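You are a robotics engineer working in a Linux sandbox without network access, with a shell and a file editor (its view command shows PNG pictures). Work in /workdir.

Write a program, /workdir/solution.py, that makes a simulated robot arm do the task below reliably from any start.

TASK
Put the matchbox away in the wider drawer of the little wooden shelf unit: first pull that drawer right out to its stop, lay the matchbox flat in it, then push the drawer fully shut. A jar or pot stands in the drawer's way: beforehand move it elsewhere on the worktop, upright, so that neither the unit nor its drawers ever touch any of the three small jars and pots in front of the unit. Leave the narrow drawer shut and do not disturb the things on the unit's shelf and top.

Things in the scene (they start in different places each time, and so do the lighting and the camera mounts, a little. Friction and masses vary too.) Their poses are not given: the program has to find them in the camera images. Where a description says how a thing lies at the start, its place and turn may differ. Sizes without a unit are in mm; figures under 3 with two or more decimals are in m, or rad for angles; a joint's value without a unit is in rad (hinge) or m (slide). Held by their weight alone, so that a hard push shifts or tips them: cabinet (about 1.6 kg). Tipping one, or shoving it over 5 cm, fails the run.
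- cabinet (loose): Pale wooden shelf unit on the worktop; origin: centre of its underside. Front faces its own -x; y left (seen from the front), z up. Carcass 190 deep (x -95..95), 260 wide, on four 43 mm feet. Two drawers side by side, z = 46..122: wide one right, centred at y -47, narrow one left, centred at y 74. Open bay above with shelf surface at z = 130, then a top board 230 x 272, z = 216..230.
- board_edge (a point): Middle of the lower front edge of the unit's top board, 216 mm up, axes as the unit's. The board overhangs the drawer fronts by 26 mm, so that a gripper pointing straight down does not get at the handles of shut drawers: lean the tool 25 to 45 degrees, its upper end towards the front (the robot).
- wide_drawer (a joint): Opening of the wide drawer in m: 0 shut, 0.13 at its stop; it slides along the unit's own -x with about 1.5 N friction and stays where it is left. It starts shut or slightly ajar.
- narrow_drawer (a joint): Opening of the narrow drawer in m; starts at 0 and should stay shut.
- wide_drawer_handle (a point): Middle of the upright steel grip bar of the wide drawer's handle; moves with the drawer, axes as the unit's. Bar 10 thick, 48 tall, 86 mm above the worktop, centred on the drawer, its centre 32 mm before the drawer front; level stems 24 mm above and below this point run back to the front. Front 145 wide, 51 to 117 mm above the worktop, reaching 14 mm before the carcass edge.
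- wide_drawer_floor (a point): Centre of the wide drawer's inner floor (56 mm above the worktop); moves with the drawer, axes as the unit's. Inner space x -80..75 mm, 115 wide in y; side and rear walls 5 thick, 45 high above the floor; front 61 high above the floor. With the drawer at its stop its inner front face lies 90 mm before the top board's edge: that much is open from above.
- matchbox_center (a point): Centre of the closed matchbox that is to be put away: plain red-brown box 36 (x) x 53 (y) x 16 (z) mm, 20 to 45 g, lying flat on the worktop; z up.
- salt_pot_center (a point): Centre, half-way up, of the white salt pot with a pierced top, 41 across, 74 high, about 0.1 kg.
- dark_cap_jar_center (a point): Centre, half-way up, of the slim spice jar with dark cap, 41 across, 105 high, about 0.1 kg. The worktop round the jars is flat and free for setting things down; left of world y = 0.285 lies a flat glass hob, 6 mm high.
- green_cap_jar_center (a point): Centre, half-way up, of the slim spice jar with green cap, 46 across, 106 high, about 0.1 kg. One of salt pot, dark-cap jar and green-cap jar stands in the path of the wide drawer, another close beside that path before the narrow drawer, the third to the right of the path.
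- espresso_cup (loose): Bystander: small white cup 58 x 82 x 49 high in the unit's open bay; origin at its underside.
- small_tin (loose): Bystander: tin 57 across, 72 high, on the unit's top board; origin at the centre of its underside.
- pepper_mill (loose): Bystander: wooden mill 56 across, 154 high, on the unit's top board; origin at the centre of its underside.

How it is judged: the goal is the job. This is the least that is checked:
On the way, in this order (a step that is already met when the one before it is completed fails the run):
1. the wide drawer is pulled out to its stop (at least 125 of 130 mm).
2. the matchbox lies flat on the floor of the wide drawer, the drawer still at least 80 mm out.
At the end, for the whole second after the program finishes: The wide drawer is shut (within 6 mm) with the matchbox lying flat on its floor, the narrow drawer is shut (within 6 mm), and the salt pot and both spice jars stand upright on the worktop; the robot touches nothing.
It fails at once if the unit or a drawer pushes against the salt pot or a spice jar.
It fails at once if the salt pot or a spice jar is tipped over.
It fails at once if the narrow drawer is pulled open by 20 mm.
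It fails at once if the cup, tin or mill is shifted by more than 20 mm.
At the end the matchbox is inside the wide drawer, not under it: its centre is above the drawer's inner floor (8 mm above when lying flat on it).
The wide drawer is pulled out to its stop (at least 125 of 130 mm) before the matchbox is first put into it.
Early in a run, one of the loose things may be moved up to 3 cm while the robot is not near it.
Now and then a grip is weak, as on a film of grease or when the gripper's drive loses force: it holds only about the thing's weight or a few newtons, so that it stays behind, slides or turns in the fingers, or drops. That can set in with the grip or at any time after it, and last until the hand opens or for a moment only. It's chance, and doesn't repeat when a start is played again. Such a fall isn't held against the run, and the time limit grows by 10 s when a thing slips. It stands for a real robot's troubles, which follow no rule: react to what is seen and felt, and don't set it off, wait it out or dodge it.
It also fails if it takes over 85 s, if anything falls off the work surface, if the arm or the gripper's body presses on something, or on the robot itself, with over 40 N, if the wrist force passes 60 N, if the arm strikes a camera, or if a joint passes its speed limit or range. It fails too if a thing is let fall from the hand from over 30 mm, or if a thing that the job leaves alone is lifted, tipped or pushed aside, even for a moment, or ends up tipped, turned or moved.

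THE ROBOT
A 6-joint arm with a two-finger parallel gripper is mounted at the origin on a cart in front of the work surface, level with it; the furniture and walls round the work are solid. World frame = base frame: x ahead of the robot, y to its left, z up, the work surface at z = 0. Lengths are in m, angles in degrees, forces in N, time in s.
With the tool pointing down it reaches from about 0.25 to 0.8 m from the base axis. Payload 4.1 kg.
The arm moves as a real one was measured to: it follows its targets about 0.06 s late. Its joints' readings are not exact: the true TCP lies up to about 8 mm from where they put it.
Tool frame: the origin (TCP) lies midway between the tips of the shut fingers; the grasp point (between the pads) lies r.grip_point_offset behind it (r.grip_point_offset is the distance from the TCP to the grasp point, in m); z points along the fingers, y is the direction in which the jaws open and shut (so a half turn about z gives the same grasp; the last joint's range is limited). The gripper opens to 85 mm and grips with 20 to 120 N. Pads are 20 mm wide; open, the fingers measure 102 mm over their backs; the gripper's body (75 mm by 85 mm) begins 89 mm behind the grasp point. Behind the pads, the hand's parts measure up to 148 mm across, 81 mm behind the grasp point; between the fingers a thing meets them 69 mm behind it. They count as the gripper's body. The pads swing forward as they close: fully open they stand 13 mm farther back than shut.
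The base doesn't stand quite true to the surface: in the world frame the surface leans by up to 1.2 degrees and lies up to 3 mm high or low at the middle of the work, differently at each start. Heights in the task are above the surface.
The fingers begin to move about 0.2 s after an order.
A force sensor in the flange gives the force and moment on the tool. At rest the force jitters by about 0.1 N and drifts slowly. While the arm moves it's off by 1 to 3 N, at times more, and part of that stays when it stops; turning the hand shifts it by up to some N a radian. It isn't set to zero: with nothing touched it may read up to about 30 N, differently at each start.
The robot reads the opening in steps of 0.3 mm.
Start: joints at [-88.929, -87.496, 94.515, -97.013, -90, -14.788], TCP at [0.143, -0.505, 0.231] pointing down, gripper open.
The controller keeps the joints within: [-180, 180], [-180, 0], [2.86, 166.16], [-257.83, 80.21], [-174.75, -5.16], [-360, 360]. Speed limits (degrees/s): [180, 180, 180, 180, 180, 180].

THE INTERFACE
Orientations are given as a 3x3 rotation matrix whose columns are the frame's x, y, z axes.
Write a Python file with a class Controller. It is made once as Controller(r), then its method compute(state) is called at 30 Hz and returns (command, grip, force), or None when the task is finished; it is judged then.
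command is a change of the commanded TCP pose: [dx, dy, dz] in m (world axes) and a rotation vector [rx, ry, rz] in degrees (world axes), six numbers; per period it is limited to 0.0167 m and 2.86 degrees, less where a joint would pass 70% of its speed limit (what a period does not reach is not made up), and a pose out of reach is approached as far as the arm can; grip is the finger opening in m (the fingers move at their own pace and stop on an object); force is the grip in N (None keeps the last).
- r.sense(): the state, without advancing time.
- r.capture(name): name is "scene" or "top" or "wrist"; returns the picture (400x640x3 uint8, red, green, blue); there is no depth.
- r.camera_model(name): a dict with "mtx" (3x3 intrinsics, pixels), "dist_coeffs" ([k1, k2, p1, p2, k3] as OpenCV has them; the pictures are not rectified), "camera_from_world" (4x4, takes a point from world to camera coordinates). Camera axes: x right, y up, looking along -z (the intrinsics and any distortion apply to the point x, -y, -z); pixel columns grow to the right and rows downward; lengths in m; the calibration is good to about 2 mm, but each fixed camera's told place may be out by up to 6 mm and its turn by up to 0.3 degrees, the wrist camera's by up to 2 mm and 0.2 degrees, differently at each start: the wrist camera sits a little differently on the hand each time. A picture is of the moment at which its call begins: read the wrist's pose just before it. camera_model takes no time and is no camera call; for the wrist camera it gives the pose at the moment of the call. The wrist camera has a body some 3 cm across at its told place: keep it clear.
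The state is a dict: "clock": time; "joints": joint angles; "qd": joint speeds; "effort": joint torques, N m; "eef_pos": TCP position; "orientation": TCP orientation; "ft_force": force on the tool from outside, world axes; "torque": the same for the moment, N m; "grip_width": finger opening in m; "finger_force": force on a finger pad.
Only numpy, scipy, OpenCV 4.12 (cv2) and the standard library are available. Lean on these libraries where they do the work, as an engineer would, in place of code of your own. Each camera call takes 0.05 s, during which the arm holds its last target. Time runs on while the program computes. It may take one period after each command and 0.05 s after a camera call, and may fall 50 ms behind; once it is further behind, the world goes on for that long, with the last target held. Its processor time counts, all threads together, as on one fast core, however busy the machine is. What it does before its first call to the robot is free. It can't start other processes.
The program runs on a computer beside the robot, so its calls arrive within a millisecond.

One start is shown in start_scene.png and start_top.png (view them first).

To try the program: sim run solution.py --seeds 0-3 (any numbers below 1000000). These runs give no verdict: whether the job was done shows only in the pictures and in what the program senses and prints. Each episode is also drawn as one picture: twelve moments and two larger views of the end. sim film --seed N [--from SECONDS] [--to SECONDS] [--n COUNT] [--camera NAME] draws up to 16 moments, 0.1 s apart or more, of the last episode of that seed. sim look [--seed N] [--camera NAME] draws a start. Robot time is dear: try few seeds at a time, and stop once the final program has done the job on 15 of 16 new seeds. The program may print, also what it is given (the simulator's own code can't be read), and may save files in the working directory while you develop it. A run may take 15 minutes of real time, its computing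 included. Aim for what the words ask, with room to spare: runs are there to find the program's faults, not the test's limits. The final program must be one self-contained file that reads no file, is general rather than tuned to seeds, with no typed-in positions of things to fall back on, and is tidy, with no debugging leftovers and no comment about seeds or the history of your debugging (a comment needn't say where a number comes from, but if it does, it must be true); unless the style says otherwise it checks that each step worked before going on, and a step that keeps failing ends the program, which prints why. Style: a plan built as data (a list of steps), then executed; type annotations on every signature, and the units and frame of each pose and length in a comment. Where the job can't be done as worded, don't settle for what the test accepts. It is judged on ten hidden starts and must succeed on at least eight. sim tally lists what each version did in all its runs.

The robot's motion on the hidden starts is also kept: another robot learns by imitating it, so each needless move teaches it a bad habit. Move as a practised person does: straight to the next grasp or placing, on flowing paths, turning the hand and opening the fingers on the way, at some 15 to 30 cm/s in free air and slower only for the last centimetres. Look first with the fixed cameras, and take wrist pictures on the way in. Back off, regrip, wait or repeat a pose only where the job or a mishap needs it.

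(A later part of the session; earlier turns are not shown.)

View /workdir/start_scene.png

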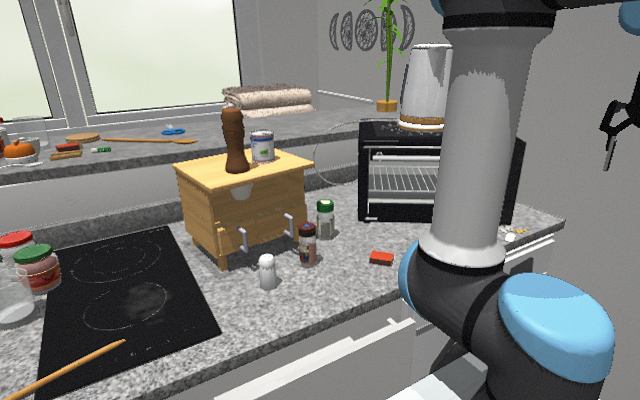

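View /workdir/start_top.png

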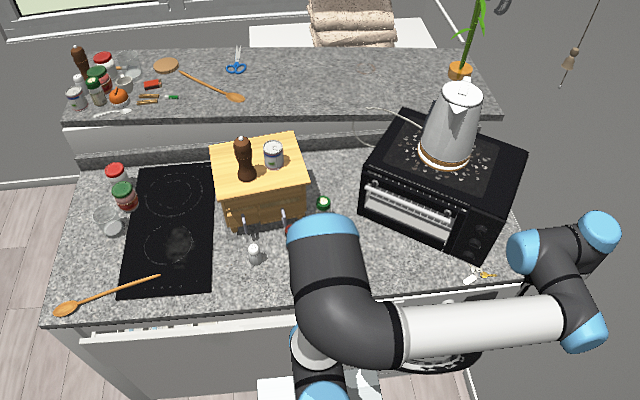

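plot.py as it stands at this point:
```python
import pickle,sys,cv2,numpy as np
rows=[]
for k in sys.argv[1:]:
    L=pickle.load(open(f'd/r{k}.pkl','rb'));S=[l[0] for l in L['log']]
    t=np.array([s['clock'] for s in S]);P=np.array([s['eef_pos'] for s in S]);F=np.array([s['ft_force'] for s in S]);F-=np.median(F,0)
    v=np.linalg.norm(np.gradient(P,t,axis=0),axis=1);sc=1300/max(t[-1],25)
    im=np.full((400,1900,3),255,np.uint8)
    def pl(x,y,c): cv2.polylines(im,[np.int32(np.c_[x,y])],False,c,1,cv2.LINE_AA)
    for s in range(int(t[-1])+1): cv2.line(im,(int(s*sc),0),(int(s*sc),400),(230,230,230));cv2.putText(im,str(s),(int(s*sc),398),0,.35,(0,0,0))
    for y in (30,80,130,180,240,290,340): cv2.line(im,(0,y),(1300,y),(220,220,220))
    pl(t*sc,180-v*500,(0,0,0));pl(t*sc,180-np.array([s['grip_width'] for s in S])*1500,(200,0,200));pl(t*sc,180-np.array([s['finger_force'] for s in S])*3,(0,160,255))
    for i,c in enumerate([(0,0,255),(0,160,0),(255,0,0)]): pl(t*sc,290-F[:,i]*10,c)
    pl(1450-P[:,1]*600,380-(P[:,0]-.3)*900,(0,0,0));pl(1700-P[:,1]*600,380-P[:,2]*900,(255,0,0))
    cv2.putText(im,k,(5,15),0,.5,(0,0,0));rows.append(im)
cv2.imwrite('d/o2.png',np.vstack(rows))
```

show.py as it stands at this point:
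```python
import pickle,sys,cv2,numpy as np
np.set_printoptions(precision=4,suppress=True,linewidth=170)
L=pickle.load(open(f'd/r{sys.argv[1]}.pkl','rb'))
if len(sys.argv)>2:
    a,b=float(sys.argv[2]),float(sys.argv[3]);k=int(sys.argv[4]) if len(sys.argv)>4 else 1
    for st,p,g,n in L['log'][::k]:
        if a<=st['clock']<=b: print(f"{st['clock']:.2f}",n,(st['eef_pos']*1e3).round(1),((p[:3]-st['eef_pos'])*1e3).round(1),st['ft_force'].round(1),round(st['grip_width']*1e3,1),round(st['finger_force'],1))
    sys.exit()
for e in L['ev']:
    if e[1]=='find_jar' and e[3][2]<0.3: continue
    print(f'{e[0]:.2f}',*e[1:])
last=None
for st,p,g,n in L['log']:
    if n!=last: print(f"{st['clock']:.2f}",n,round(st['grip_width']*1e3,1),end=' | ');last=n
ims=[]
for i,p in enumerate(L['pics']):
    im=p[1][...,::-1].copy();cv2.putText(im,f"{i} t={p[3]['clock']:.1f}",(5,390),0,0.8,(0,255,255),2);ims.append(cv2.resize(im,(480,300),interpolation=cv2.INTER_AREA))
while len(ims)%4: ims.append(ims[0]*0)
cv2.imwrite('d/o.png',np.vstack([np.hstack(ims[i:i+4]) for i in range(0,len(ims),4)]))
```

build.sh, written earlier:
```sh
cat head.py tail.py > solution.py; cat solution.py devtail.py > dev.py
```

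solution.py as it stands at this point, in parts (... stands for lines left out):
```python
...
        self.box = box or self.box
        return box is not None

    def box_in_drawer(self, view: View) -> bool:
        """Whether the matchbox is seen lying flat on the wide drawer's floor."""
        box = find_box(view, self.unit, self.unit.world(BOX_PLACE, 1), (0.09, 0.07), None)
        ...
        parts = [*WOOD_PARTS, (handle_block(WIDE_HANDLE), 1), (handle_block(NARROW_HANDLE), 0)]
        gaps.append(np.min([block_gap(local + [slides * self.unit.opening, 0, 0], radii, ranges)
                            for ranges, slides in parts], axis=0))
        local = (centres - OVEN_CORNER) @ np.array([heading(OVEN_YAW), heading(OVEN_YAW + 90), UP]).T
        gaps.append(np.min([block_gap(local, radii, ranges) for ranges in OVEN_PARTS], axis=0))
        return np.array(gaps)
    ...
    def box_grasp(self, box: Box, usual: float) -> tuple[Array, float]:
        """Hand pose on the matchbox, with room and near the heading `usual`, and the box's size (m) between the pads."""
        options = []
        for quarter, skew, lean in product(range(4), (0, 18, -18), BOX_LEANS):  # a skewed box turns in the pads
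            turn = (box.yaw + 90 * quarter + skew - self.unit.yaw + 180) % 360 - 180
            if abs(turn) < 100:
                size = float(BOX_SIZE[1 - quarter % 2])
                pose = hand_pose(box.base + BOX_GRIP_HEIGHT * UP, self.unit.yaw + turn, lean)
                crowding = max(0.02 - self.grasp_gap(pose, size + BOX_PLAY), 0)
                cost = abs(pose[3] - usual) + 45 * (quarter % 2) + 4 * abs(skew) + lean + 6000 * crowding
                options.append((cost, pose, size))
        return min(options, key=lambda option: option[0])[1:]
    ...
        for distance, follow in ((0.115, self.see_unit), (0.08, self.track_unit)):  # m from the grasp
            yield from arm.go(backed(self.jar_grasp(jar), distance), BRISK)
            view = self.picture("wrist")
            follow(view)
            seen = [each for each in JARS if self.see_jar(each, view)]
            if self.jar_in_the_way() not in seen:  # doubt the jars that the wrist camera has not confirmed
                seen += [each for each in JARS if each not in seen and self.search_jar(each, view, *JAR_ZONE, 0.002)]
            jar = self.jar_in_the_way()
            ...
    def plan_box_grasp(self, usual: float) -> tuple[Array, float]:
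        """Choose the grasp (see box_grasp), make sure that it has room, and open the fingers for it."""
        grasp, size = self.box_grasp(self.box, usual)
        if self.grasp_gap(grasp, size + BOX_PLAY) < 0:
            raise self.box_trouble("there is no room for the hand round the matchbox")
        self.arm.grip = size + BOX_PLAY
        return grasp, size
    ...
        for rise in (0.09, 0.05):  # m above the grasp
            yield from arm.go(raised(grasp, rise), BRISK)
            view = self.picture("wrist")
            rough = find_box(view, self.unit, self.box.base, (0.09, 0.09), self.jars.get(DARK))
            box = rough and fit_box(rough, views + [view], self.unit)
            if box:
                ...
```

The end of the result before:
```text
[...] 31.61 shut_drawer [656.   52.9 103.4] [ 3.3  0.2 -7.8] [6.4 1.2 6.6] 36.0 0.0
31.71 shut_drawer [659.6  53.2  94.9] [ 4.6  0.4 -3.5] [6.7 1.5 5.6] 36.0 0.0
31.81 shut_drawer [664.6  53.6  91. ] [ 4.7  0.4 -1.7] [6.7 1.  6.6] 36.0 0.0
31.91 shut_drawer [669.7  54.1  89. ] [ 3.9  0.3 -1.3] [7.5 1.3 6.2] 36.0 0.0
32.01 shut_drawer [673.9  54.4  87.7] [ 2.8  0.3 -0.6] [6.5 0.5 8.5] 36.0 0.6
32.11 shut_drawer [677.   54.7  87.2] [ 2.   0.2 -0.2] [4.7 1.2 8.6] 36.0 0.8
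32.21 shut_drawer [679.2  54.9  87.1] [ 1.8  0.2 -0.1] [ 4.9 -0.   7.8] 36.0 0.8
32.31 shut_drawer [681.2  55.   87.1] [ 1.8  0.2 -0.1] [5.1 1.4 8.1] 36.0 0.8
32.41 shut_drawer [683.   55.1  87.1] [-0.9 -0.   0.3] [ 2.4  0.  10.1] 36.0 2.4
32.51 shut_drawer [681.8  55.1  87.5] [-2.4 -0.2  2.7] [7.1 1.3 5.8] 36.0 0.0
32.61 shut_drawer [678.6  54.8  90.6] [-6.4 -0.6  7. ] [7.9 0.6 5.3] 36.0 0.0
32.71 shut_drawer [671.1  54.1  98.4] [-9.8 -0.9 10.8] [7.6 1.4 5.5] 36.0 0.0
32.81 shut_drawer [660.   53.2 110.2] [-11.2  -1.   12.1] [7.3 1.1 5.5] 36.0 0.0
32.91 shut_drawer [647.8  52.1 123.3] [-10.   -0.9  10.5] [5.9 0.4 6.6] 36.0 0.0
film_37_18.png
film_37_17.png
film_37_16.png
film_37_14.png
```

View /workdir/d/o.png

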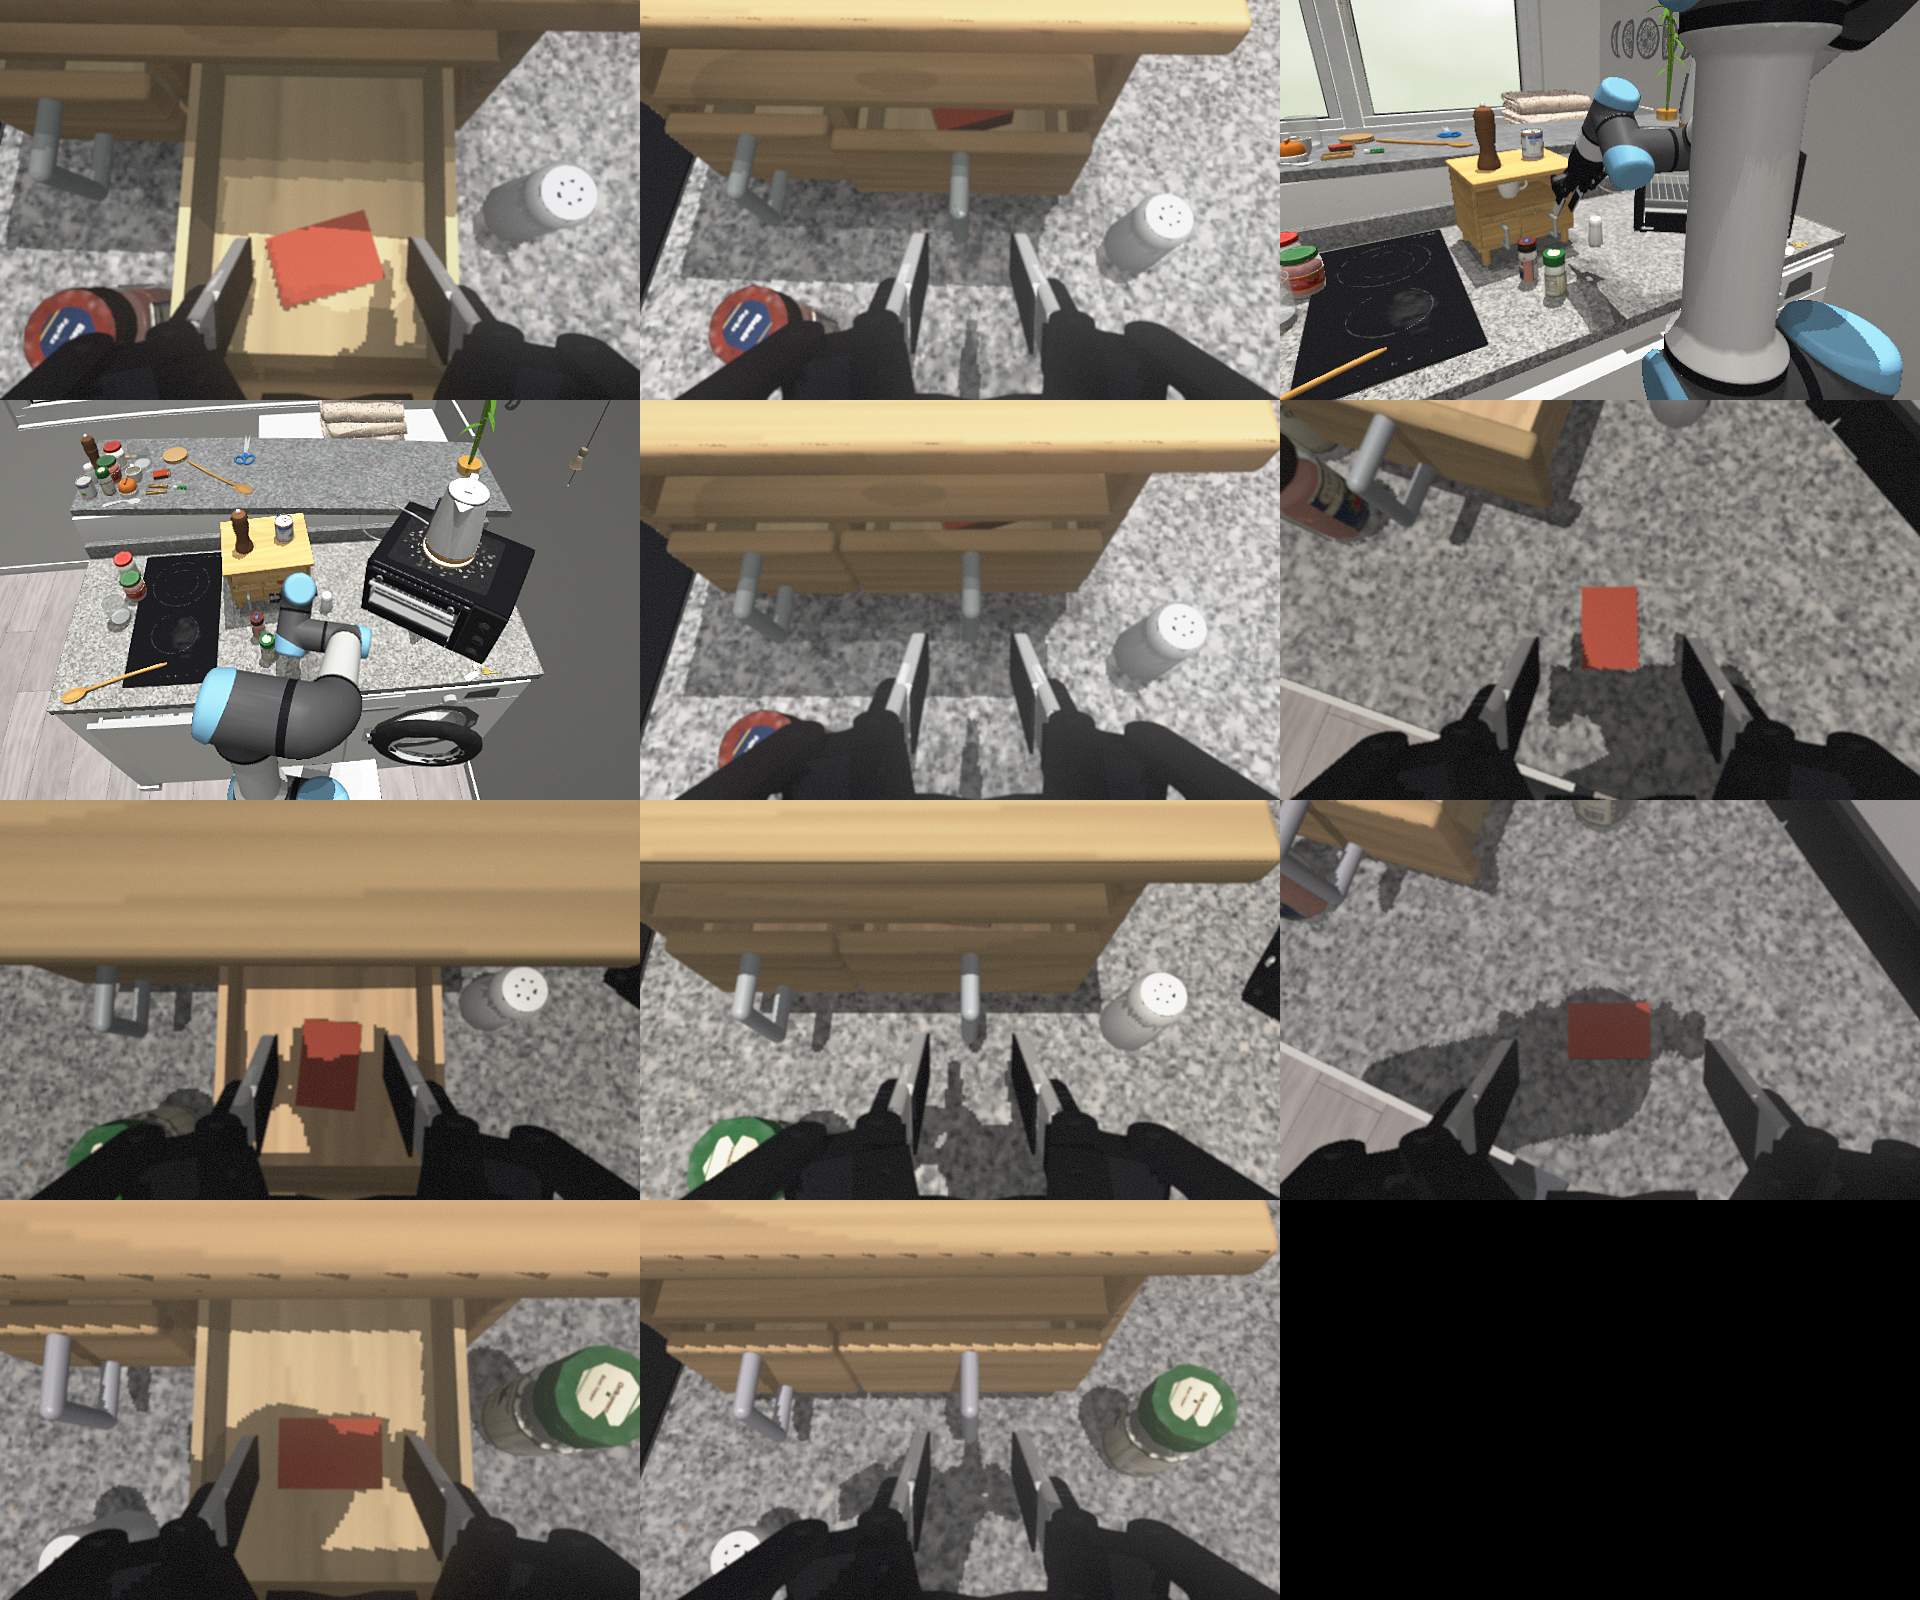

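```bash
cd /workdir; python3 plot.py 253745 282203 279383; python3 show.py 253745 | grep -e grasp_gap | tail -3; sim film --seed 16 --from 21.8 --to 26.4 --n 12 --camera scene
```

View /workdir/d/o2.png

View /workdir/pics/part_2_16.png

```text
22.14 grasp_gap 21 (array([54.6258, 24.    ]), 0.0142) 0.001
22.14 grasp_gap 21 (array([54.6258, 32.    ]), 0.0147) 0.001
22.14 grasp_gap 21 (array([54.6258, 24.    ]), 0.0142) 0.001
picture: /workdir/pics/part_2_16.png
```

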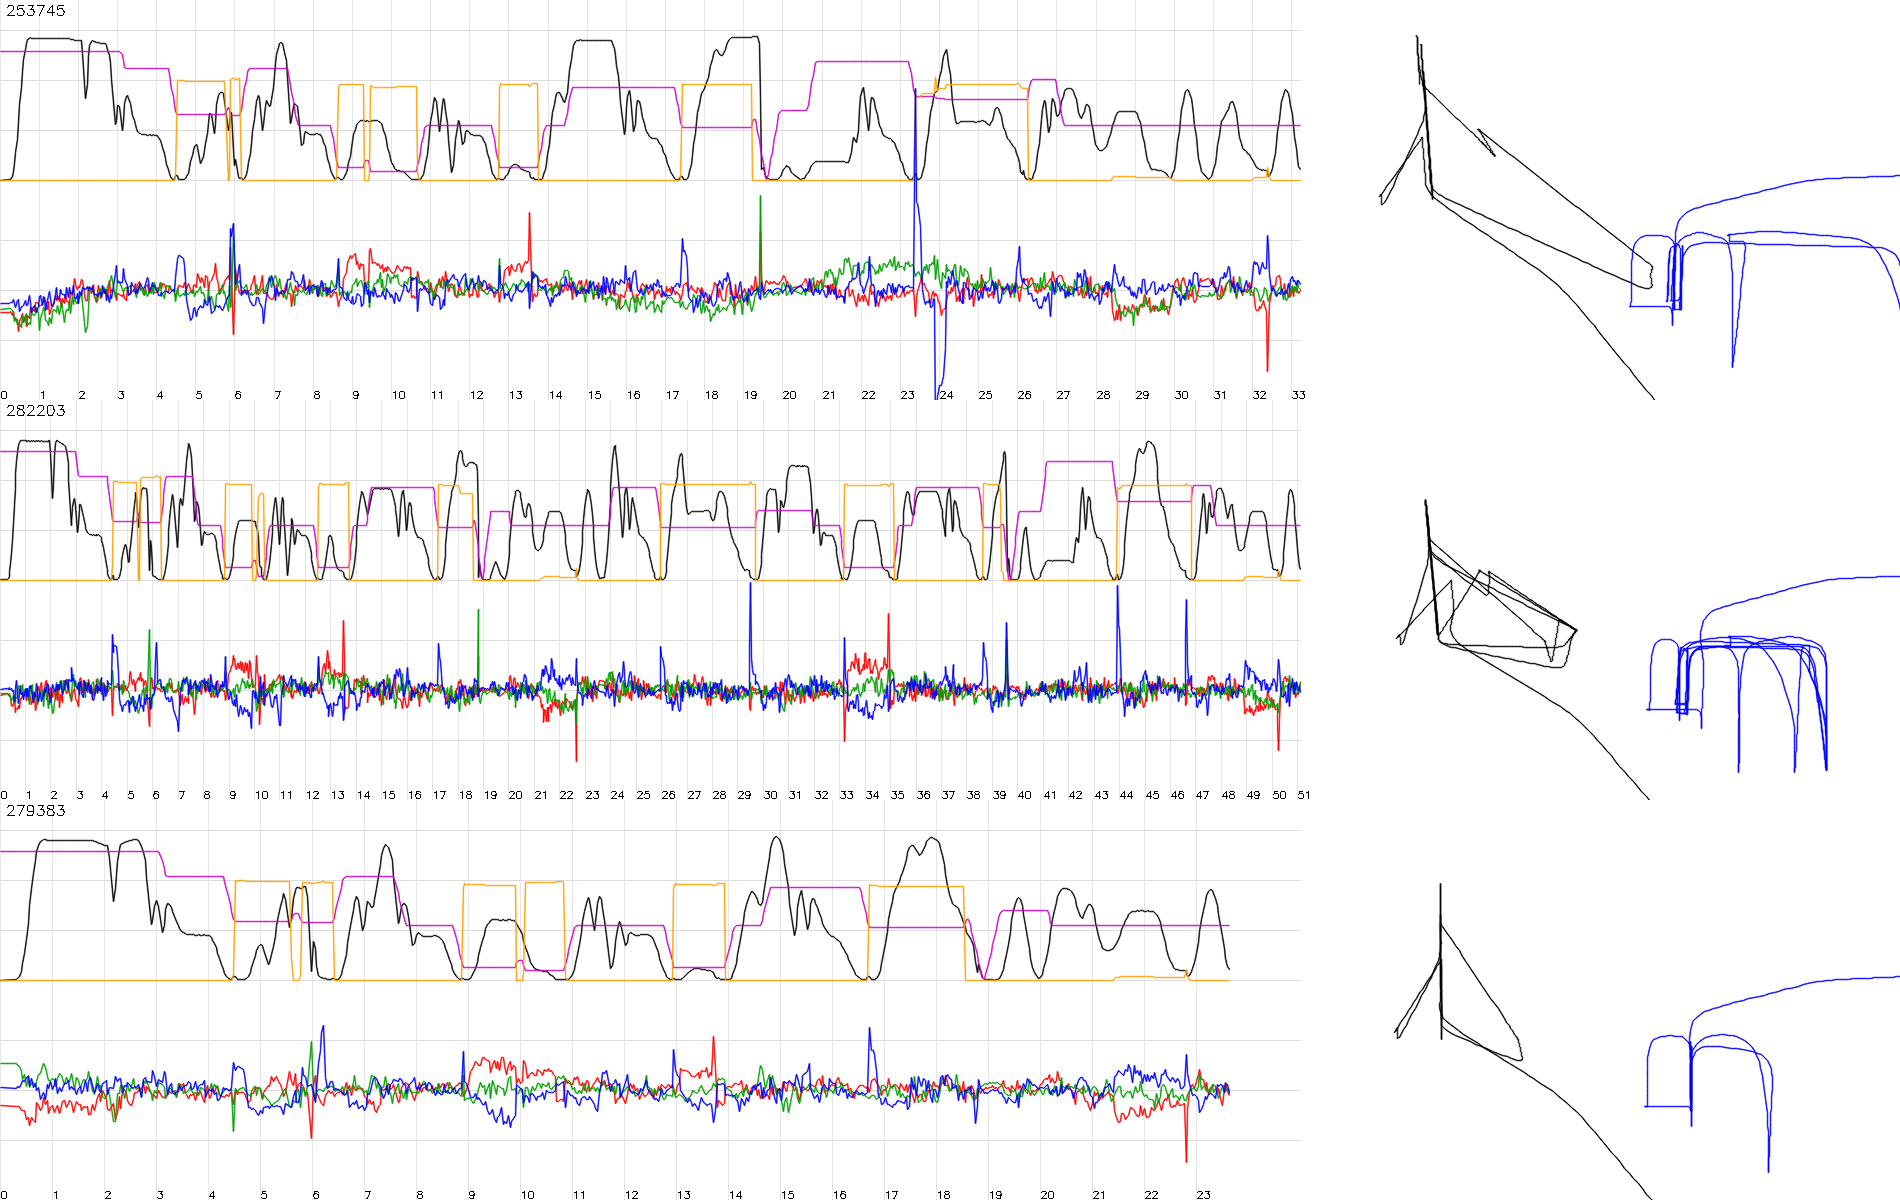

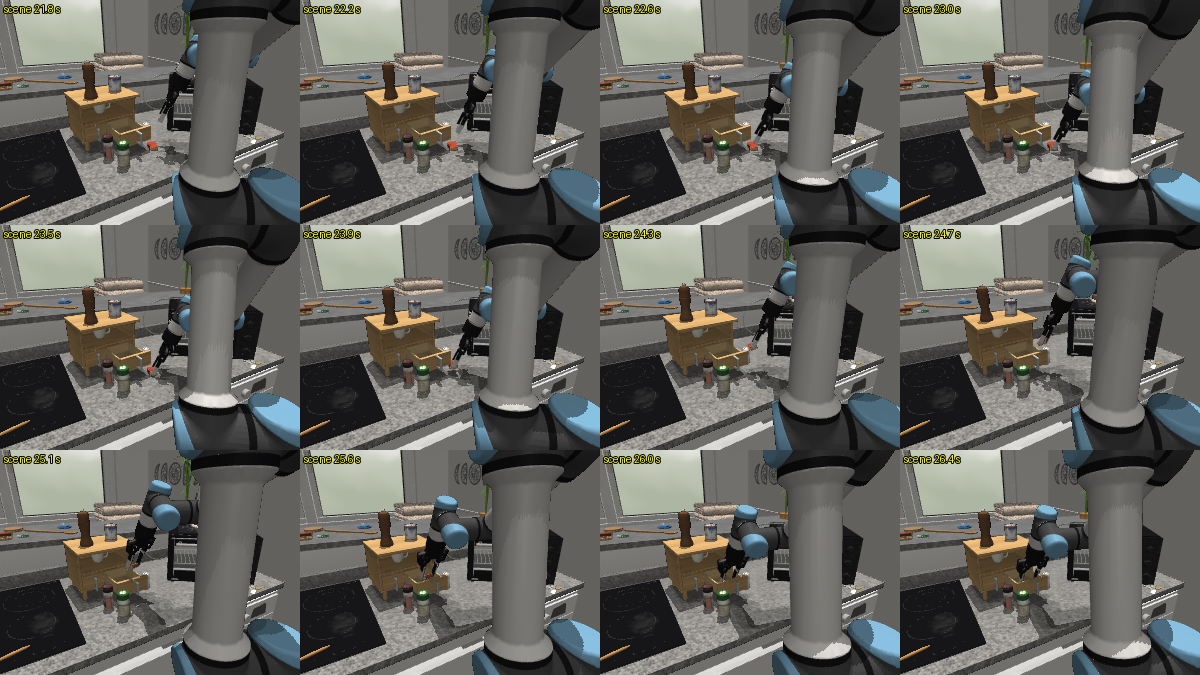

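```bash
cd /workdir; python3 - <<'E'
def rep(s,a,b):
    assert s.count(a)==1,(s.count(a),a); return s.replace(a,b)
t=open('tail.py').read()
a=t.index("    def gaps(");b=t.index("        local = (centres - OVEN_CORNER)")
t=t[:a]+'''    def unit_gap(self, centres: Array, radii: Array) -> Array:
        """Least gap (m) between spheres (m, world) and the unit with its drawers and handles."""
        local = self.unit.local(centres)
        parts = [*WOOD_PARTS, (handle_block(WIDE_HANDLE), 1), (handle_block(NARROW_HANDLE), 0)]
        return np.min([block_gap(local + [slides * self.unit.opening, 0, 0], radii, ranges)
                       for ranges, slides in parts], axis=0)

    def gaps(self, centres: Array, radii: Array, ignore: Optional[Jar] = None) -> Array:
        """Gaps (m) between spheres (m, world) and, along the first axis, each jar, the unit and the oven."""
        gaps = [jar_gap(centres, radii, jar, base) for jar, base in self.jars.items() if jar is not ignore]
        gaps.append(self.unit_gap(centres, radii))
'''+t[b:]
t=rep(t,"4 * abs(skew)","6 * abs(skew)")
t=rep(t,"  # a skewed box turns in the pads","  # skew: degrees off square")
t=rep(t,'''        if self.grasp_gap(grasp, size + BOX_PLAY) < 0:
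''','''        lifted = self.box.base + np.array([[0.06], [0.09]]) * UP  # m, world: the box passes the drawer
        if min(self.grasp_gap(grasp, size + BOX_PLAY), self.unit_gap(lifted, np.full(2, 0.036))) < 0:
''')
t=rep(t,'''    def box_in_drawer(''','''    def box_nearby(self, view: View) -> Optional[Box]:
        """The matchbox, if the view shows it near where it was last seen."""
        return self.box and find_box(view, self.unit, self.box.base, (0.09, 0.09), self.jars.get(DARK))

    def box_in_drawer(''')
t=rep(t,"rough = find_box(view, self.unit, self.box.base, (0.09, 0.09), self.jars.get(DARK))","rough = self.box_nearby(view)")
t=rep(t,'''            follow(view)
''','''            follow(view)
            self.box = self.box_nearby(view) or self.box
''')
open('tail.py','w').write(t)
E
sh build.sh; sed -n '/^# -* moving/,$p' solution.py; awk 'length>120{print FILENAME":"FNR": "length}' solution.py
```

```text
# ---------------------------------------------------------------- moving
PERIOD = 1 / 30  # s
FAST, BRISK, NEAR, CREEP = 0.28, 0.18, 0.09, 0.02  # m/s: free air, among things, last centimetres, feeling
TURN_RATE = 48.0  # degrees/s
FINGER_DELAY = 0.2  # s from an order until the fingers move
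TOUCH_FORCE, PRESS_FORCE, BUMP_FORCE = 3.0, 7.0, 35.0  # N: contact felt creeping, at speed, unexpectedly
WEAK_GRIP = 10.0  # N on a pad
GIVE = 0.0005  # m/s per N: how readily the hand yields sideways while it pulls the drawer
SMOOTHING = np.bartlett(15)[1:-1] / np.bartlett(15).sum()  # blends successive straight moves into curves


class StepFailed(Exception):
    """A step did not work; the message says why."""


class OutOfReach(StepFailed):
    """The fallen matchbox cannot be seen or got at as things stand."""


def hand_rotation(pose: Array) -> Array:
    """Tool axes (columns, world frame) of a hand pose."""
    return Rotation.from_euler("ZY", [pose[3], -pose[4]], degrees=True).as_matrix() @ np.diag([1.0, -1.0, -1.0])


def hand_pose(point: Array, yaw: float, lean: float, ahead: float = 0.0) -> Array:
    """The hand pose whose TCP lies `ahead` m beyond `point` (m, world) along the fingers."""
    pose = np.r_[point, yaw, lean]
    pose[:3] += ahead * hand_rotation(pose)[:, 2]
    return pose


def backed(pose: Array, distance: float) -> Array:
    """The hand pose `distance` m back along the fingers."""
    return hand_pose(pose[:3], pose[3], pose[4], -distance)


def raised(pose: Array, rise: float) -> Array:
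    """The hand pose `rise` m higher and a little back, so that the wrist camera looks at what lies below."""
    return shifted(pose, rise * (UP - 0.22 * heading(pose[3])))


def shifted(pose: Array, offset: Array) -> Array:
    """The hand pose moved by `offset` (m, world)."""
    return pose + np.r_[offset, 0, 0]


def hand_spheres(pose: Array, opening: float) -> tuple[Array, Array]:
    """Spheres that cover hand and camera, the fingers `opening` m apart: centres (m, world), radii (m)."""
    half = opening / 2
    pairs = [(half + 0.002, 0.012, 0.011), (half + 0.002, 0.035, 0.011), (half + 0.008, 0.056, 0.015),
             (half / 2 + 0.032, 0.078, 0.016), (half / 6 + 0.051, 0.100, 0.017)]  # m: tool y, behind the TCP, radius
    table = np.array([(0, side * y, -back, radius) for y, back, radius in pairs for side in (1, -1)]
                     + [(0, 0, -0.135, 0.046), (0, 0, -0.19, 0.046), (0.07, 0, -0.189, 0.02)])  # m, tool frame
    return pose[:3] + table[:, :3] @ hand_rotation(pose).T, table[:, 3]


def jar_gap(centres: Array, radii: Array, jar: Jar, base: Array) -> Array:
    """Least gap (m) between spheres (last axis but one of `centres`) and a jar standing at `base` (m, world)."""
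    offset = centres - base
    sideways = np.maximum(np.hypot(offset[..., 0], offset[..., 1]) - jar.radius, 0)
    return (np.hypot(sideways, np.maximum(offset[..., 2] - jar.height, 0)) - radii).min(-1)


def block_gap(centres: Array, radii: Array, ranges: Sequence[Sequence[float]]) -> Array:
    """Least gap (m) between spheres and a block given as (x, y, z) ranges in the same frame."""
    low, high = np.transpose(ranges)
    return (np.linalg.norm(centres - np.clip(centres, low, high), axis=-1) - radii).min(-1)


def handle_block(handle: Array) -> Array:
    """(x, y, z) ranges (m, unit frame) round a handle, from the middle of its bar."""
    height = BAR_HALF_HEIGHT + BAR_RADIUS
    return handle[:, None] + [[-BAR_RADIUS, STEM_LENGTH], [-BAR_RADIUS, BAR_RADIUS], [-height, height]]


class Arm:
    """Moves the hand: a lead pose runs along straight lines and the command is its moving average."""

    def __init__(self, state: dict[str, Any]) -> None:
        self.state = state
        axes = np.asarray(state["orientation"])
        self.sent = np.r_[state["eef_pos"], np.degrees(np.arctan2(axes[1, 0], axes[0, 0])), 0.0]  # hand pose
        self.lead = self.sent.copy()  # hand pose
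        self.trail = deque([self.lead] * len(SMOOTHING), maxlen=len(SMOOTHING))
        self.forces = deque([np.asarray(state["ft_force"])] * 12, maxlen=12)  # N, world
        self.velocity = np.zeros(3)  # m/s, world, measured
        self.pad_forces = deque([0.0], maxlen=7)  # N
        self.grip, self.squeeze = float(state["grip_width"]), 30.0  # m, N
        self.free_force = self.forces[-1]  # N, world: the reading just before the fingers last shut
        self.soft_axes = np.zeros((0, 3))  # world directions in which the hand yields to force
        self.yielded = np.zeros(3)  # m, world

    @property
    def tcp(self) -> Array:
        """Measured TCP, m, world."""
        return np.asarray(self.state["eef_pos"])

    @property
    def width(self) -> float:
        """Measured finger opening, m."""
        return float(self.state["grip_width"])

    @property
    def weak(self) -> bool:
        """Whether the pads have hardly pressed for the last few periods."""
        return max(self.pad_forces) < WEAK_GRIP

    def update(self, state: dict[str, Any]) -> None:
        self.velocity = (np.asarray(state["eef_pos"]) - self.tcp) / max(state["clock"] - self.state["clock"], PERIOD)
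        self.state = state
        self.forces.append(np.asarray(state["ft_force"]))
        self.pad_forces.append(float(state["finger_force"]))

    def command(self) -> tuple[Array, float, float]:
        self.trail.append(self.lead)
        self.yielded += GIVE * PERIOD * (self.soft_axes @ (self.forces[-1] - self.free_force)) @ self.soft_axes
        pose = shifted(SMOOTHING @ np.array(self.trail), self.yielded)
        turn = Rotation.from_matrix(hand_rotation(pose) @ hand_rotation(self.sent).T).as_rotvec(degrees=True)
        change, self.sent = np.r_[pose[:3] - self.sent[:3], turn], pose
        return change, self.grip, self.squeeze

    def halt(self) -> None:
        """Drop the rest of the move and hold the hand, stiff, where it is."""
        lag = self.tcp - self.sent[:3]  # m; up to 8 mm of it is taken back
        self.lead = shifted(self.sent, lag * min(1.0, 0.008 / (np.linalg.norm(lag) + 1e-9)))
        self.trail.extend([self.lead] * len(SMOOTHING))
        self.soft_axes, self.yielded = np.zeros((0, 3)), np.zeros(3)

    def force(self, periods: int) -> Array:
        """The force reading (N, world), averaged over the last periods."""
        return np.mean(list(self.forces)[-periods:], axis=0)

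    def contact(self, direction: Array, force: float, periods: int = 1) -> Callable[[], bool]:
        """A test for whether something resists a move along `direction` (world) by `force` N more than now."""
        rest = self.force(6)
        return lambda: float((rest - self.force(periods)) @ direction) > force

    def _run(self, poses: Sequence[Array], until: Optional[Callable[[], bool]]) -> Task:
        for pose in poses:
            self.lead = pose
            yield
            if until and until():
                self.halt()
                return True
            if np.linalg.norm(self.forces[-1] - self.forces[-4]) > BUMP_FORCE:
                self.halt()
                raise StepFailed("the hand bumped into something")
        return False

    def go(self, pose: Array, speed: float, until: Optional[Callable[[], bool]] = None) -> Task:
        """Lead the hand to a pose at `speed` m/s; ends with the hand still moving. True if `until` stopped it."""
        change = pose - self.lead
        duration = max(np.linalg.norm(change[:3]) / speed, np.linalg.norm(change[3:]) / TURN_RATE)
        poses = np.linspace(self.lead, pose, max(1, round(duration / PERIOD)) + 1)[1:]
        return (yield from self._run(poses, until))

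    def wait(self, seconds: float, until: Optional[Callable[[], bool]] = None) -> Task:
        """Let the hand catch up with its lead. True if `until` stopped it."""
        return (yield from self._run([self.lead] * round(seconds / PERIOD), until))

    def feel(self, pose: Array, direction: Array, speed: float, before: float, beyond: float,
             abort: Callable[[], bool] = lambda: False, rubs: bool = False) -> Task:
        """Go to a pose at which a contact is expected, moving along `direction` (world).

        The hand creeps from `before` m short of it to at most `beyond` m past it, and halts at the
        contact, or as soon as `abort` holds. Where the move `rubs` (a sliding drawer), a light touch
        counts only in the last 3 mm. True if the contact was felt.
        """
        short, pressed = shifted(pose, -before * direction), self.contact(direction, PRESS_FORCE, 2)
        if (short - self.lead)[:3] @ direction > 0:
            yield from self.go(short, speed, lambda: pressed() or abort())
        touched = self.contact(direction, TOUCH_FORCE)

        def felt() -> bool:
            early = rubs and (pose[:3] - self.tcp) @ direction > 0.003
            return pressed() or (touched() and not early)

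        def ended() -> bool:
            return felt() or abort()

        if not (ended() or (yield from self.go(shifted(pose, beyond * direction), CREEP, ended))):
            yield from self.wait(0.3, ended)
        self.halt()
        return felt() and not abort()

    def close(self) -> Task:
        """Shut the fingers; the result is the opening (m) at which they stop."""
        self.grip = 0.0
        yield from self.wait(FINGER_DELAY)
        self.free_force = self.force(6)
        yield from self.wait(2 * PERIOD)
        widths = deque([np.inf], maxlen=3)
        for _ in range(45):
            widths.append(self.width)
            if len(widths) == 3 and np.ptp(widths) < 0.0005:
                break
            yield
        return self.width

    def release(self, opening: float) -> Task:
        """Open the fingers to `opening` m and wait until they have let go."""
        free = min(self.width + 0.006, opening - 0.002)  # m
        self.grip = opening
        for _ in range(30):
            if self.width > free:
                return
            yield
        raise StepFailed("the fingers did not open")


# ---------------------------------------------------------------- the job
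# Leans in degrees: enough to keep hand and camera off the top board, no more, to keep the arm unfolded.
JAR_LEAN, PULL_LEAN = 25.0, 31.0
PUSH_LEANS = (25.0, 35.0)  # with the drawer out, shut
BOX_LEANS = (24.0, 32.0)  # the usual one, and one for tight spots
WRIST_LENGTH, WRIST_RADIUS = 0.31, 0.24  # m: TCP to wrist, and the wrist's least distance from the base axis
JAR_PLAY, BOX_PLAY = 0.028, 0.026  # m: how much wider than a thing the fingers open
HANDLE_OPENING = 0.036  # m
TIP_REACH = 0.008  # m: how far the leaning fingertips reach ahead of the TCP towards a drawer front
CLEAR_HEIGHT = 0.145  # m above the worktop: the TCP passes over jars and drawer fronts
JAR_LIFT = 0.022  # m
BOX_GRIP_HEIGHT = 0.006  # m: TCP above the matchbox's underside
BOX_PLACE = np.array([-0.030, DRAWER_Y, DRAWER_FLOOR])  # m, unit frame, drawer shut: where the matchbox goes
JAR_ZONE = (np.array([-0.20, -0.05, 0.0]), (0.12, 0.20))  # m, unit frame: centre and half sizes of the search
BOX_ZONE = (np.array([-0.25, -0.15, 0.0]), (0.22, 0.36))  # m, unit frame: likewise
EXPOSURE_LAG = 0.008  # s: a blurred wrist picture shows the scene from a little earlier
FIXED_JAR_SCORE, WRIST_JAR_SCORE = 0.45, 0.56  # least scores of a jar's top that count as seen
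# Doubt in the unit's params (m, degrees): when it is hardly known, may have been moved, is well known.
BROAD_DOUBT = np.array([0.03, 0.03, 0.004, 5.0, 0.7, 0.7, 0.02])
MOVED_DOUBT = np.array([0.03, 0.03, 0.004, 3.0, 0.25, 0.25, 0.02])
FINE_DOUBT = np.array([0.008, 0.008, 0.005, 0.5, 0.2, 0.2, 0.008])
DRAWER_DOUBT = np.array([0.002, 0.002, 0.0005, 0.2, 0.1, 0.1, 0.03])  # only the opening is unsure
# The kitchen's fixed furniture, as measured in the fixed cameras' pictures.
FREE_WORKTOP = ((0.395, 0.56), (-0.20, 0.24))  # m, world x and y: well inside the worktop's edge and the hob
OVEN_CORNER, OVEN_YAW = np.array([0.643, -0.19, 0.0]), -35.0  # m and degrees, world: its front left corner
OVEN_PARTS = (((0.0, 0.32), (-0.41, 0.0), (0.0, 0.26)),
              ((-0.055, 0.0), (-0.31, -0.02), (0.205, 0.24)))  # m from that corner, in its axes: body, handle


class Job:
    """What is known about the scene, and the steps of the task."""

    def __init__(self, robot: Any, arm: Arm) -> None:
        self.robot, self.arm = robot, arm
        self.unit = Unit(np.zeros(7))  # until the survey, only a level worktop
        self.jars: dict[Jar, Array] = {}  # centres of their undersides, m, world
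        self.moved_jar: Optional[Jar] = None
        self.box: Optional[Box] = None  # on the worktop
        self.box_home: Optional[Box] = None  # where it was first grasped
        self.held_width = 0.0  # m: finger opening on the thing last grasped

    # -------- looking
    def picture(self, camera: str) -> View:
        model = self.robot.camera_model(camera)
        view = View(self.robot.capture(camera), model, camera == "wrist")
        return view.moved(-EXPOSURE_LAG * self.arm.velocity) if camera == "wrist" else view

    def look_round(self, doubt: Optional[Array] = None) -> list[View]:
        """Fit the unit to new pictures from the fixed cameras, from scratch if no `doubt` is given."""
        views = [self.picture("scene"), self.picture("top")]
        prior, doubt = (guess_unit(views), BROAD_DOUBT) if doubt is None else (self.unit, doubt)
        unit, views, share = fit_unit(prior, doubt, views, (16, 6, 3))
        if share < 0.4:
            raise StepFailed("the unit's outline does not fit the fixed cameras' pictures")
        self.unit = unit
        return views

    def spot_jars(self, views: list[View]) -> None:
        """Place each jar by the fixed view that shows it best."""
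        for jar in JARS:
            sightings = [find_jar(jar, view, self.unit, self.unit.world(JAR_ZONE[0]), JAR_ZONE[1], 0.002) for view in views]
            base, score = max(sightings, key=lambda sighting: sighting[1])
            if score > FIXED_JAR_SCORE:
                self.jars[jar] = base

    def see_unit(self, view: View, least: float = 0.72) -> bool:
        """Refine the unit's pose and opening from a wrist picture, if a share `least` of its outline fits."""
        unit, _, share = fit_unit(self.unit, FINE_DOUBT, [view], (12, 3))
        if share > least:
            self.unit = unit
        return share > least

    def track_unit(self, view: View) -> bool:
        """Like see_unit, but if the unit is not where it was, first find it again with the fixed cameras."""
        if self.see_unit(view):
            return True
        self.look_round(MOVED_DOUBT)
        return self.see_unit(view, 0.5)

    def search_jar(self, jar: Jar, view: View, centre: Array, half: Sequence[float], step: float) -> bool:
        """Look for a jar in a wrist picture, `half` m round `centre` (m, unit frame), at `step` m a pixel."""
        base, score = find_jar(jar, view, self.unit, self.unit.world(centre), half, step)
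< truncated lines 293-448 >
...}")

    def slipped(self) -> bool:
        """Whether the fingers have shut further on what they held."""
        return self.arm.width < self.held_width - 0.005

    def insecure(self) -> bool:
        """Whether the held thing is gone, or the grip on it stays weak."""
        return self.slipped() or self.arm.weak

    # -------- the steps
    def survey(self) -> Task:
        views = self.look_round()
        self.spot_jars(views)
        for view in views:
            self.see_box(view)
        yield

    def grasp_jar(self) -> Task:
        arm, jar = self.arm, self.jar_in_the_way()
        above = backed(self.jar_grasp(jar), 0.15)
        if np.linalg.norm(above[:3] - arm.lead[:3]) > 0.4:  # the long way in, bowed away from the robot's base
            via = arm.lead + 0.62 * (above - arm.lead)
            yield from arm.go(shifted(via, 0.1 * via[:3] * [1, 1, 0] + 0.02 * UP), FAST)
            yield from arm.go(arm.lead + 0.45 * (above - arm.lead), FAST)
            self.see_box(self.picture("wrist"))
        yield from arm.go(above, FAST)
        for distance, follow in ((0.115, self.see_unit), (0.08, self.track_unit)):  # m from the grasp
            yield from arm.go(backed(self.jar_grasp(jar), distance), BRISK)
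            view = self.picture("wrist")
            follow(view)
            self.box = self.box_nearby(view) or self.box
            seen = [each for each in JARS if self.see_jar(each, view)]
            if self.jar_in_the_way() not in seen:  # doubt the jars that the wrist camera has not confirmed
                seen += [each for each in JARS if each not in seen and self.search_jar(each, view, *JAR_ZONE, 0.002)]
            jar = self.jar_in_the_way()
            if jar:
                arm.grip = 2 * jar.radius + JAR_PLAY
        if jar not in seen:
            raise StepFailed("the wrist camera does not find the jar in the drawer's way")
        grasp = self.jar_grasp(jar)
        if self.grasp_gap(grasp, arm.grip, jar) < -0.003:
            raise StepFailed(f"there is no room for the hand round the {jar.name}")
        yield from arm.go(backed(grasp, 0.06), NEAR)
        yield from arm.go(grasp, NEAR)
        yield from arm.wait(0.15)
        yield from self.take(jar.name, 2 * jar.radius - 0.003, 0.009)
        self.moved_jar = jar

    def park_jar(self) -> Task:
        """Carry the jar low over the worktop; if it slips, stand it down where it is."""
        arm, jar = self.arm, self.moved_jar
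        grasp, base, reference = arm.lead, self.jars[jar], self.picture("wrist")
        start = shifted(grasp, JAR_LIFT * UP)
        end = shifted(start, self.parking_place(jar, grasp) - base)
        yield from arm.go(start, NEAR)
        yield from arm.wait(0.1)
        for part in (0.1, 0.55, 1.0):
            sunk = None  # m
            if not (yield from arm.go(start + part * (end - start), BRISK, self.insecure)):
                sunk = slide_in_hand(reference, self.picture("wrist"), base + jar.height * UP, 0.6 * jar.radius)
            held = sunk is not None and sunk < 0.008
            if not held:
                arm.halt()
                break
        down = self.at_height(arm.lead, self.height(grasp) + (sunk or 0))
        yield from arm.feel(down, -UP, 0.06, 0.005 if held else JAR_LIFT, 0.005)
        self.jars[jar] = base + arm.tcp - grasp[:3]
        yield from arm.release(2 * jar.radius + JAR_PLAY)
        yield from self.withdraw(max(CLEAR_HEIGHT, jar.height + 0.045))
        if not self.see_jar(jar, self.picture("wrist")):
            self.spot_jars(self.look_round(DRAWER_DOUBT))
        if self.jar_in_the_way():
            raise StepFailed("a jar still stands in the drawer's way" if held else f"the {jar.name} slipped")

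    def grasp_handle(self) -> Task:
        arm = self.arm
        yield from arm.go(backed(self.handle_grasp(self.unit), 0.095), FAST)
        arm.grip = HANDLE_OPENING
        for distance, speed in ((0.06, BRISK), (0.04, NEAR)):  # m from the grasp
            yield from arm.go(backed(self.handle_grasp(self.unit), distance), speed)
            view = self.picture("wrist")
            found = self.track_unit(view)
        if not found:
            raise StepFailed("the wrist camera does not find the handle")
        for jar in JARS:
            self.see_jar(jar, view)
        if any(self.path_gap(jar, base) < -0.002 for jar, base in self.jars.items()):
            raise StepFailed("a jar stands in the drawer's way")
        yield from arm.go(self.handle_grasp(self.unit), NEAR)
        yield from arm.wait(0.15)
        yield from self.take("handle", 2 * BAR_RADIUS, 0.005)

    def pull_drawer(self) -> Task:
        """Pull until the stop is felt; where it is not, measure in pictures how far the handle has come."""
        arm, before, outward = self.arm, self.unit, -self.unit.rot[:, 0]
        stop = shifted(arm.lead, (DRAWER_TRAVEL - before.opening) * outward)
        arm.soft_axes = before.rot[:, 1:].T
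        felt = yield from arm.feel(stop, outward, 0.12, 0.007, 0.003, self.slipped, rubs=True)
        short, lost = float((stop[:3] - arm.tcp) @ outward), self.slipped()  # m
        self.unit = before.opened(DRAWER_TRAVEL - max(short, 0))
        at_stop = felt and short < 0.002
        if at_stop:  # the hand marks where the handle is now
            self.unit = self.unit.moved(arm.tcp - self.handle_grasp(self.unit)[:3])
        yield from arm.release(HANDLE_OPENING)
        yield from self.withdraw()
        if at_stop:
            return
        if lost:
            self.look_round(DRAWER_DOUBT)
            raise StepFailed("the handle slipped")
        self.unit, _, share = fit_unit(self.unit, DRAWER_DOUBT, [self.picture("wrist")], (40, 12, 3))
        if share < 0.55:
            self.look_round(DRAWER_DOUBT)
        opening = (self.unit.world(WIDE_HANDLE, 1) - before.world(WIDE_HANDLE)) @ outward
        if opening < DRAWER_TRAVEL - 0.002:
            raise StepFailed(f"the drawer is only {opening * 1000:.0f} mm out")

    def box_trouble(self, reason: str) -> StepFailed:
        """Forget the matchbox's place; once it has fallen, the open drawer is the likely hindrance."""
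        self.box = None
        return (OutOfReach if self.box_home else StepFailed)(reason)

    def search_box(self) -> Task:
        """Find the matchbox from where the hand is, or else from higher up before the unit."""
        for vantage in (None, BOX_ZONE[0] + 0.25 * UP):  # m, unit frame
            if vantage is not None:
                yield from self.arm.go(hand_pose(self.unit.world(vantage), self.unit.yaw, BOX_LEANS[0]), FAST)
                yield from self.arm.wait(0.5)
            if self.see_box(self.picture("wrist")) or any(map(self.see_box, self.look_round(DRAWER_DOUBT))):
                return
        raise self.box_trouble("the matchbox is not seen lying flat")

    def plan_box_grasp(self, usual: float) -> tuple[Array, float]:
        """Choose the grasp (see box_grasp), make sure that it has room, and open the fingers for it."""
        grasp, size = self.box_grasp(self.box, usual)
        lifted = self.box.base + np.array([[0.06], [0.09]]) * UP  # m, world: the box passes the drawer
        if min(self.grasp_gap(grasp, size + BOX_PLAY), self.unit_gap(lifted, np.full(2, 0.036))) < 0:
            raise self.box_trouble("there is no room for the hand round the matchbox")
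        self.arm.grip = size + BOX_PLAY
        return grasp, size

    def grasp_box(self) -> Task:
        arm, views = self.arm, []
        yield from self.withdraw()
        if self.box is None:
            yield from self.search_box()
        grasp, size = self.plan_box_grasp(self.unit.yaw)
        yield from arm.go(raised(grasp, CLEAR_HEIGHT - BOX_GRIP_HEIGHT), FAST)
        for rise in (0.09, 0.05):  # m above the grasp
            yield from arm.go(raised(grasp, rise), BRISK)
            view = self.picture("wrist")
            rough = self.box_nearby(view)
            box = rough and fit_box(rough, views + [view], self.unit)
            if box:
                views.append(view)
                self.box = box
                grasp, size = self.plan_box_grasp(grasp[3])
        if not views:
            raise self.box_trouble("the wrist camera does not find the matchbox")
        for rise in (0.03, 0.008):  # m
            yield from arm.go(raised(grasp, rise), NEAR)
        pressed = arm.contact(-UP, PRESS_FORCE)
        if (yield from arm.go(grasp, 0.05, pressed)) or (yield from arm.wait(0.2, pressed)):
            yield from arm.go(shifted(arm.lead, 0.006 * UP), NEAR)  # the pads swing forward as they shut
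        yield from self.take("matchbox", size, 0.005)
        self.box_home, self.box = self.box_home or self.box, None

    def carry_box(self, base: Array, yaw: float) -> Task:
        """Carry the matchbox until its underside rests at `base` (m, world); True if it got there in the hand."""
        arm, grasp = self.arm, self.arm.lead
        laid = hand_pose(base + BOX_GRIP_HEIGHT * UP, yaw, grasp[4])
        start, over = self.at_height(grasp, CLEAR_HEIGHT), self.at_height(laid, CLEAR_HEIGHT)
        room = self.gaps(grasp[None, :3] + 0.09 * UP, np.array([0.05]))[:-1].min()  # m: to the jars and the unit
        bend = np.clip(room, 0, 0.05) / max(np.linalg.norm((over - start)[:3]), 0.2)
        if (yield from arm.go(self.at_height(start, 0.07), BRISK, self.insecure)):
            yield from arm.feel(shifted(grasp, 0.002 * UP), -UP, NEAR, 0.005, 0.0, self.slipped)
            return False
        route = [(start + bend * (over - start), FAST), (shifted(start + 0.6 * (over - start), 0.012 * UP), FAST),
                 (over, FAST), (shifted(laid, 0.043 * UP), BRISK), (shifted(laid, 0.023 * UP), NEAR)]
        for pose, speed in route:
            if (yield from arm.go(pose, speed, self.slipped)):
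                return False
        yield from arm.feel(laid, -UP, 0.07, 0.007, 0.005, self.slipped)
        return not self.slipped()

    def place_box(self, base: Array, yaw: float) -> Task:
        """As carry_box, then let go and lift the hand straight up."""
        arrived = yield from self.carry_box(base, yaw)
        yield from self.arm.release(self.held_width + 0.011)
        yield from self.arm.go(self.at_height(self.arm.lead, CLEAR_HEIGHT), BRISK)
        return arrived

    def lay_box(self) -> Task:
        arrived = yield from self.place_box(self.unit.world(BOX_PLACE, 1), self.unit.yaw)
        if arrived and self.box_in_drawer(self.picture("wrist")):
            return
        yield from self.arm.wait(0.4)  # a fallen matchbox comes to rest
        if not any(self.box_in_drawer(self.picture(camera)) for camera in ("wrist", "top")):
            raise StepFailed("the matchbox is not seen flat in the drawer" if arrived else "the matchbox slipped")

    def return_box(self) -> Task:
        """Put the matchbox back where it lay, clear of the drawer."""
        if not (yield from self.place_box(self.box_home.base, self.box_grasp(self.box_home, self.unit.yaw)[0][3])):
            raise StepFailed("the matchbox slipped")
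        self.see_box(self.picture("wrist"))

    def shut_drawer(self) -> Task:
        """Push on the drawer's front with a fingertip on each side of the handle."""
        arm, inward = self.arm, self.unit.rot[:, 0]
        front = np.array([WIDE_FRONT[0][0] - TIP_REACH, DRAWER_Y, 0.080])  # m, unit frame: the pushing TCP
        lean = np.interp(self.unit.opening, (0, DRAWER_TRAVEL), PUSH_LEANS[::-1])
        touch = hand_pose(self.unit.world(front, 1), self.unit.yaw, lean)
        shut = hand_pose(self.unit.world(front), self.unit.yaw, PUSH_LEANS[1])
        arm.grip = HANDLE_OPENING
        if self.height(arm.lead) > WIDE_FRONT[2][1]:  # back over the drawer's front
            yield from arm.go(self.at_height(shifted(touch, -0.022 * inward), CLEAR_HEIGHT - 0.005), BRISK)
        yield from arm.go(shifted(touch, -0.018 * inward + 0.008 * UP), BRISK)
        yield from arm.go(shifted(touch, min(0.008, self.unit.opening - 0.007) * inward), 0.06)
        yield from arm.feel(shut, inward, 0.14, 0.007, 0.005, rubs=True)
        self.unit = self.unit.opened(max(float((shut[:3] - arm.tcp) @ inward), 0.0))
        yield from arm.go(backed(shifted(arm.lead, -0.015 * inward), 0.07), BRISK)
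        yield from arm.wait(0.4)
        self.track_unit(self.picture("wrist"))
        if self.unit.opening > 0.003:
            raise StepFailed(f"the drawer is still {self.unit.opening * 1000:.0f} mm out")


@dataclass(frozen=True)
class Step:
    """One step of the plan. Before another try come its `redo` steps, or its `detour` if a thing is out of reach."""

    name: str
    action: Callable[[Job], Task]
    redo: tuple[Step, ...] = ()
    detour: tuple[Step, ...] = ()
    tries: int = 3


GRASP_JAR = Step("grasp the jar in the drawer's way", Job.grasp_jar)
GRASP_HANDLE = Step("grasp the handle", Job.grasp_handle)
PULL_DRAWER = Step("pull the drawer to its stop", Job.pull_drawer, redo=(GRASP_HANDLE,))
SHUT_DRAWER = Step("push the drawer shut", Job.shut_drawer)
RESCUE_BOX = Step("pick up the fallen matchbox", Job.grasp_box)
RETURN_BOX = Step("put the matchbox back", Job.return_box, redo=(RESCUE_BOX,))
GRASP_BOX = Step("grasp the matchbox", Job.grasp_box,
                 detour=(SHUT_DRAWER, RESCUE_BOX, RETURN_BOX, GRASP_HANDLE, PULL_DRAWER))

PLAN = [
    Step("find the things", Job.survey),
    GRASP_JAR,
    Step("set the jar aside", Job.park_jar, redo=(GRASP_JAR,)),
    GRASP_HANDLE,
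    PULL_DRAWER,
    GRASP_BOX,
    Step("lay the matchbox in the drawer", Job.lay_box, redo=(GRASP_BOX,)),
    SHUT_DRAWER,
]


class Controller:
    """Executes PLAN, one control period per call."""

    def __init__(self, r: Any) -> None:
        self.arm = Arm(r.sense())
        self.job = Job(r, self.arm)
        self.task = self.execute(PLAN)

    def execute(self, plan: list[Step]) -> Task:
        todo, failures = deque(plan), Counter()
        while todo:
            step = todo.popleft()
            try:
                yield from step.action(self.job)
            except StepFailed as failure:
                failures[step.name] += 1
                if failures[step.name] == step.tries or self.arm.grip == 0:  # a full hand cannot start afresh
                    print(f"Stopped: could not {step.name}: {failure}.")
                    return
                print(f"Trying again to {step.name}: {failure}.")
                todo.extendleft(reversed([*(step.detour if isinstance(failure, OutOfReach) else step.redo), step]))
                yield from self.job.withdraw()
        print("Done: the matchbox is put away.")

    def compute(self, state: dict[str, Any]) -> Optional[tuple[Array, float, float]]:
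        self.arm.update(state)
        try:
            next(self.task)
        except StopIteration:
            return None
        return self.arm.command()
solution.py:235: 124
solution.py:455: 121
solution.py:469: 122
solution.py:752: 124
solution.py:904: 121
```

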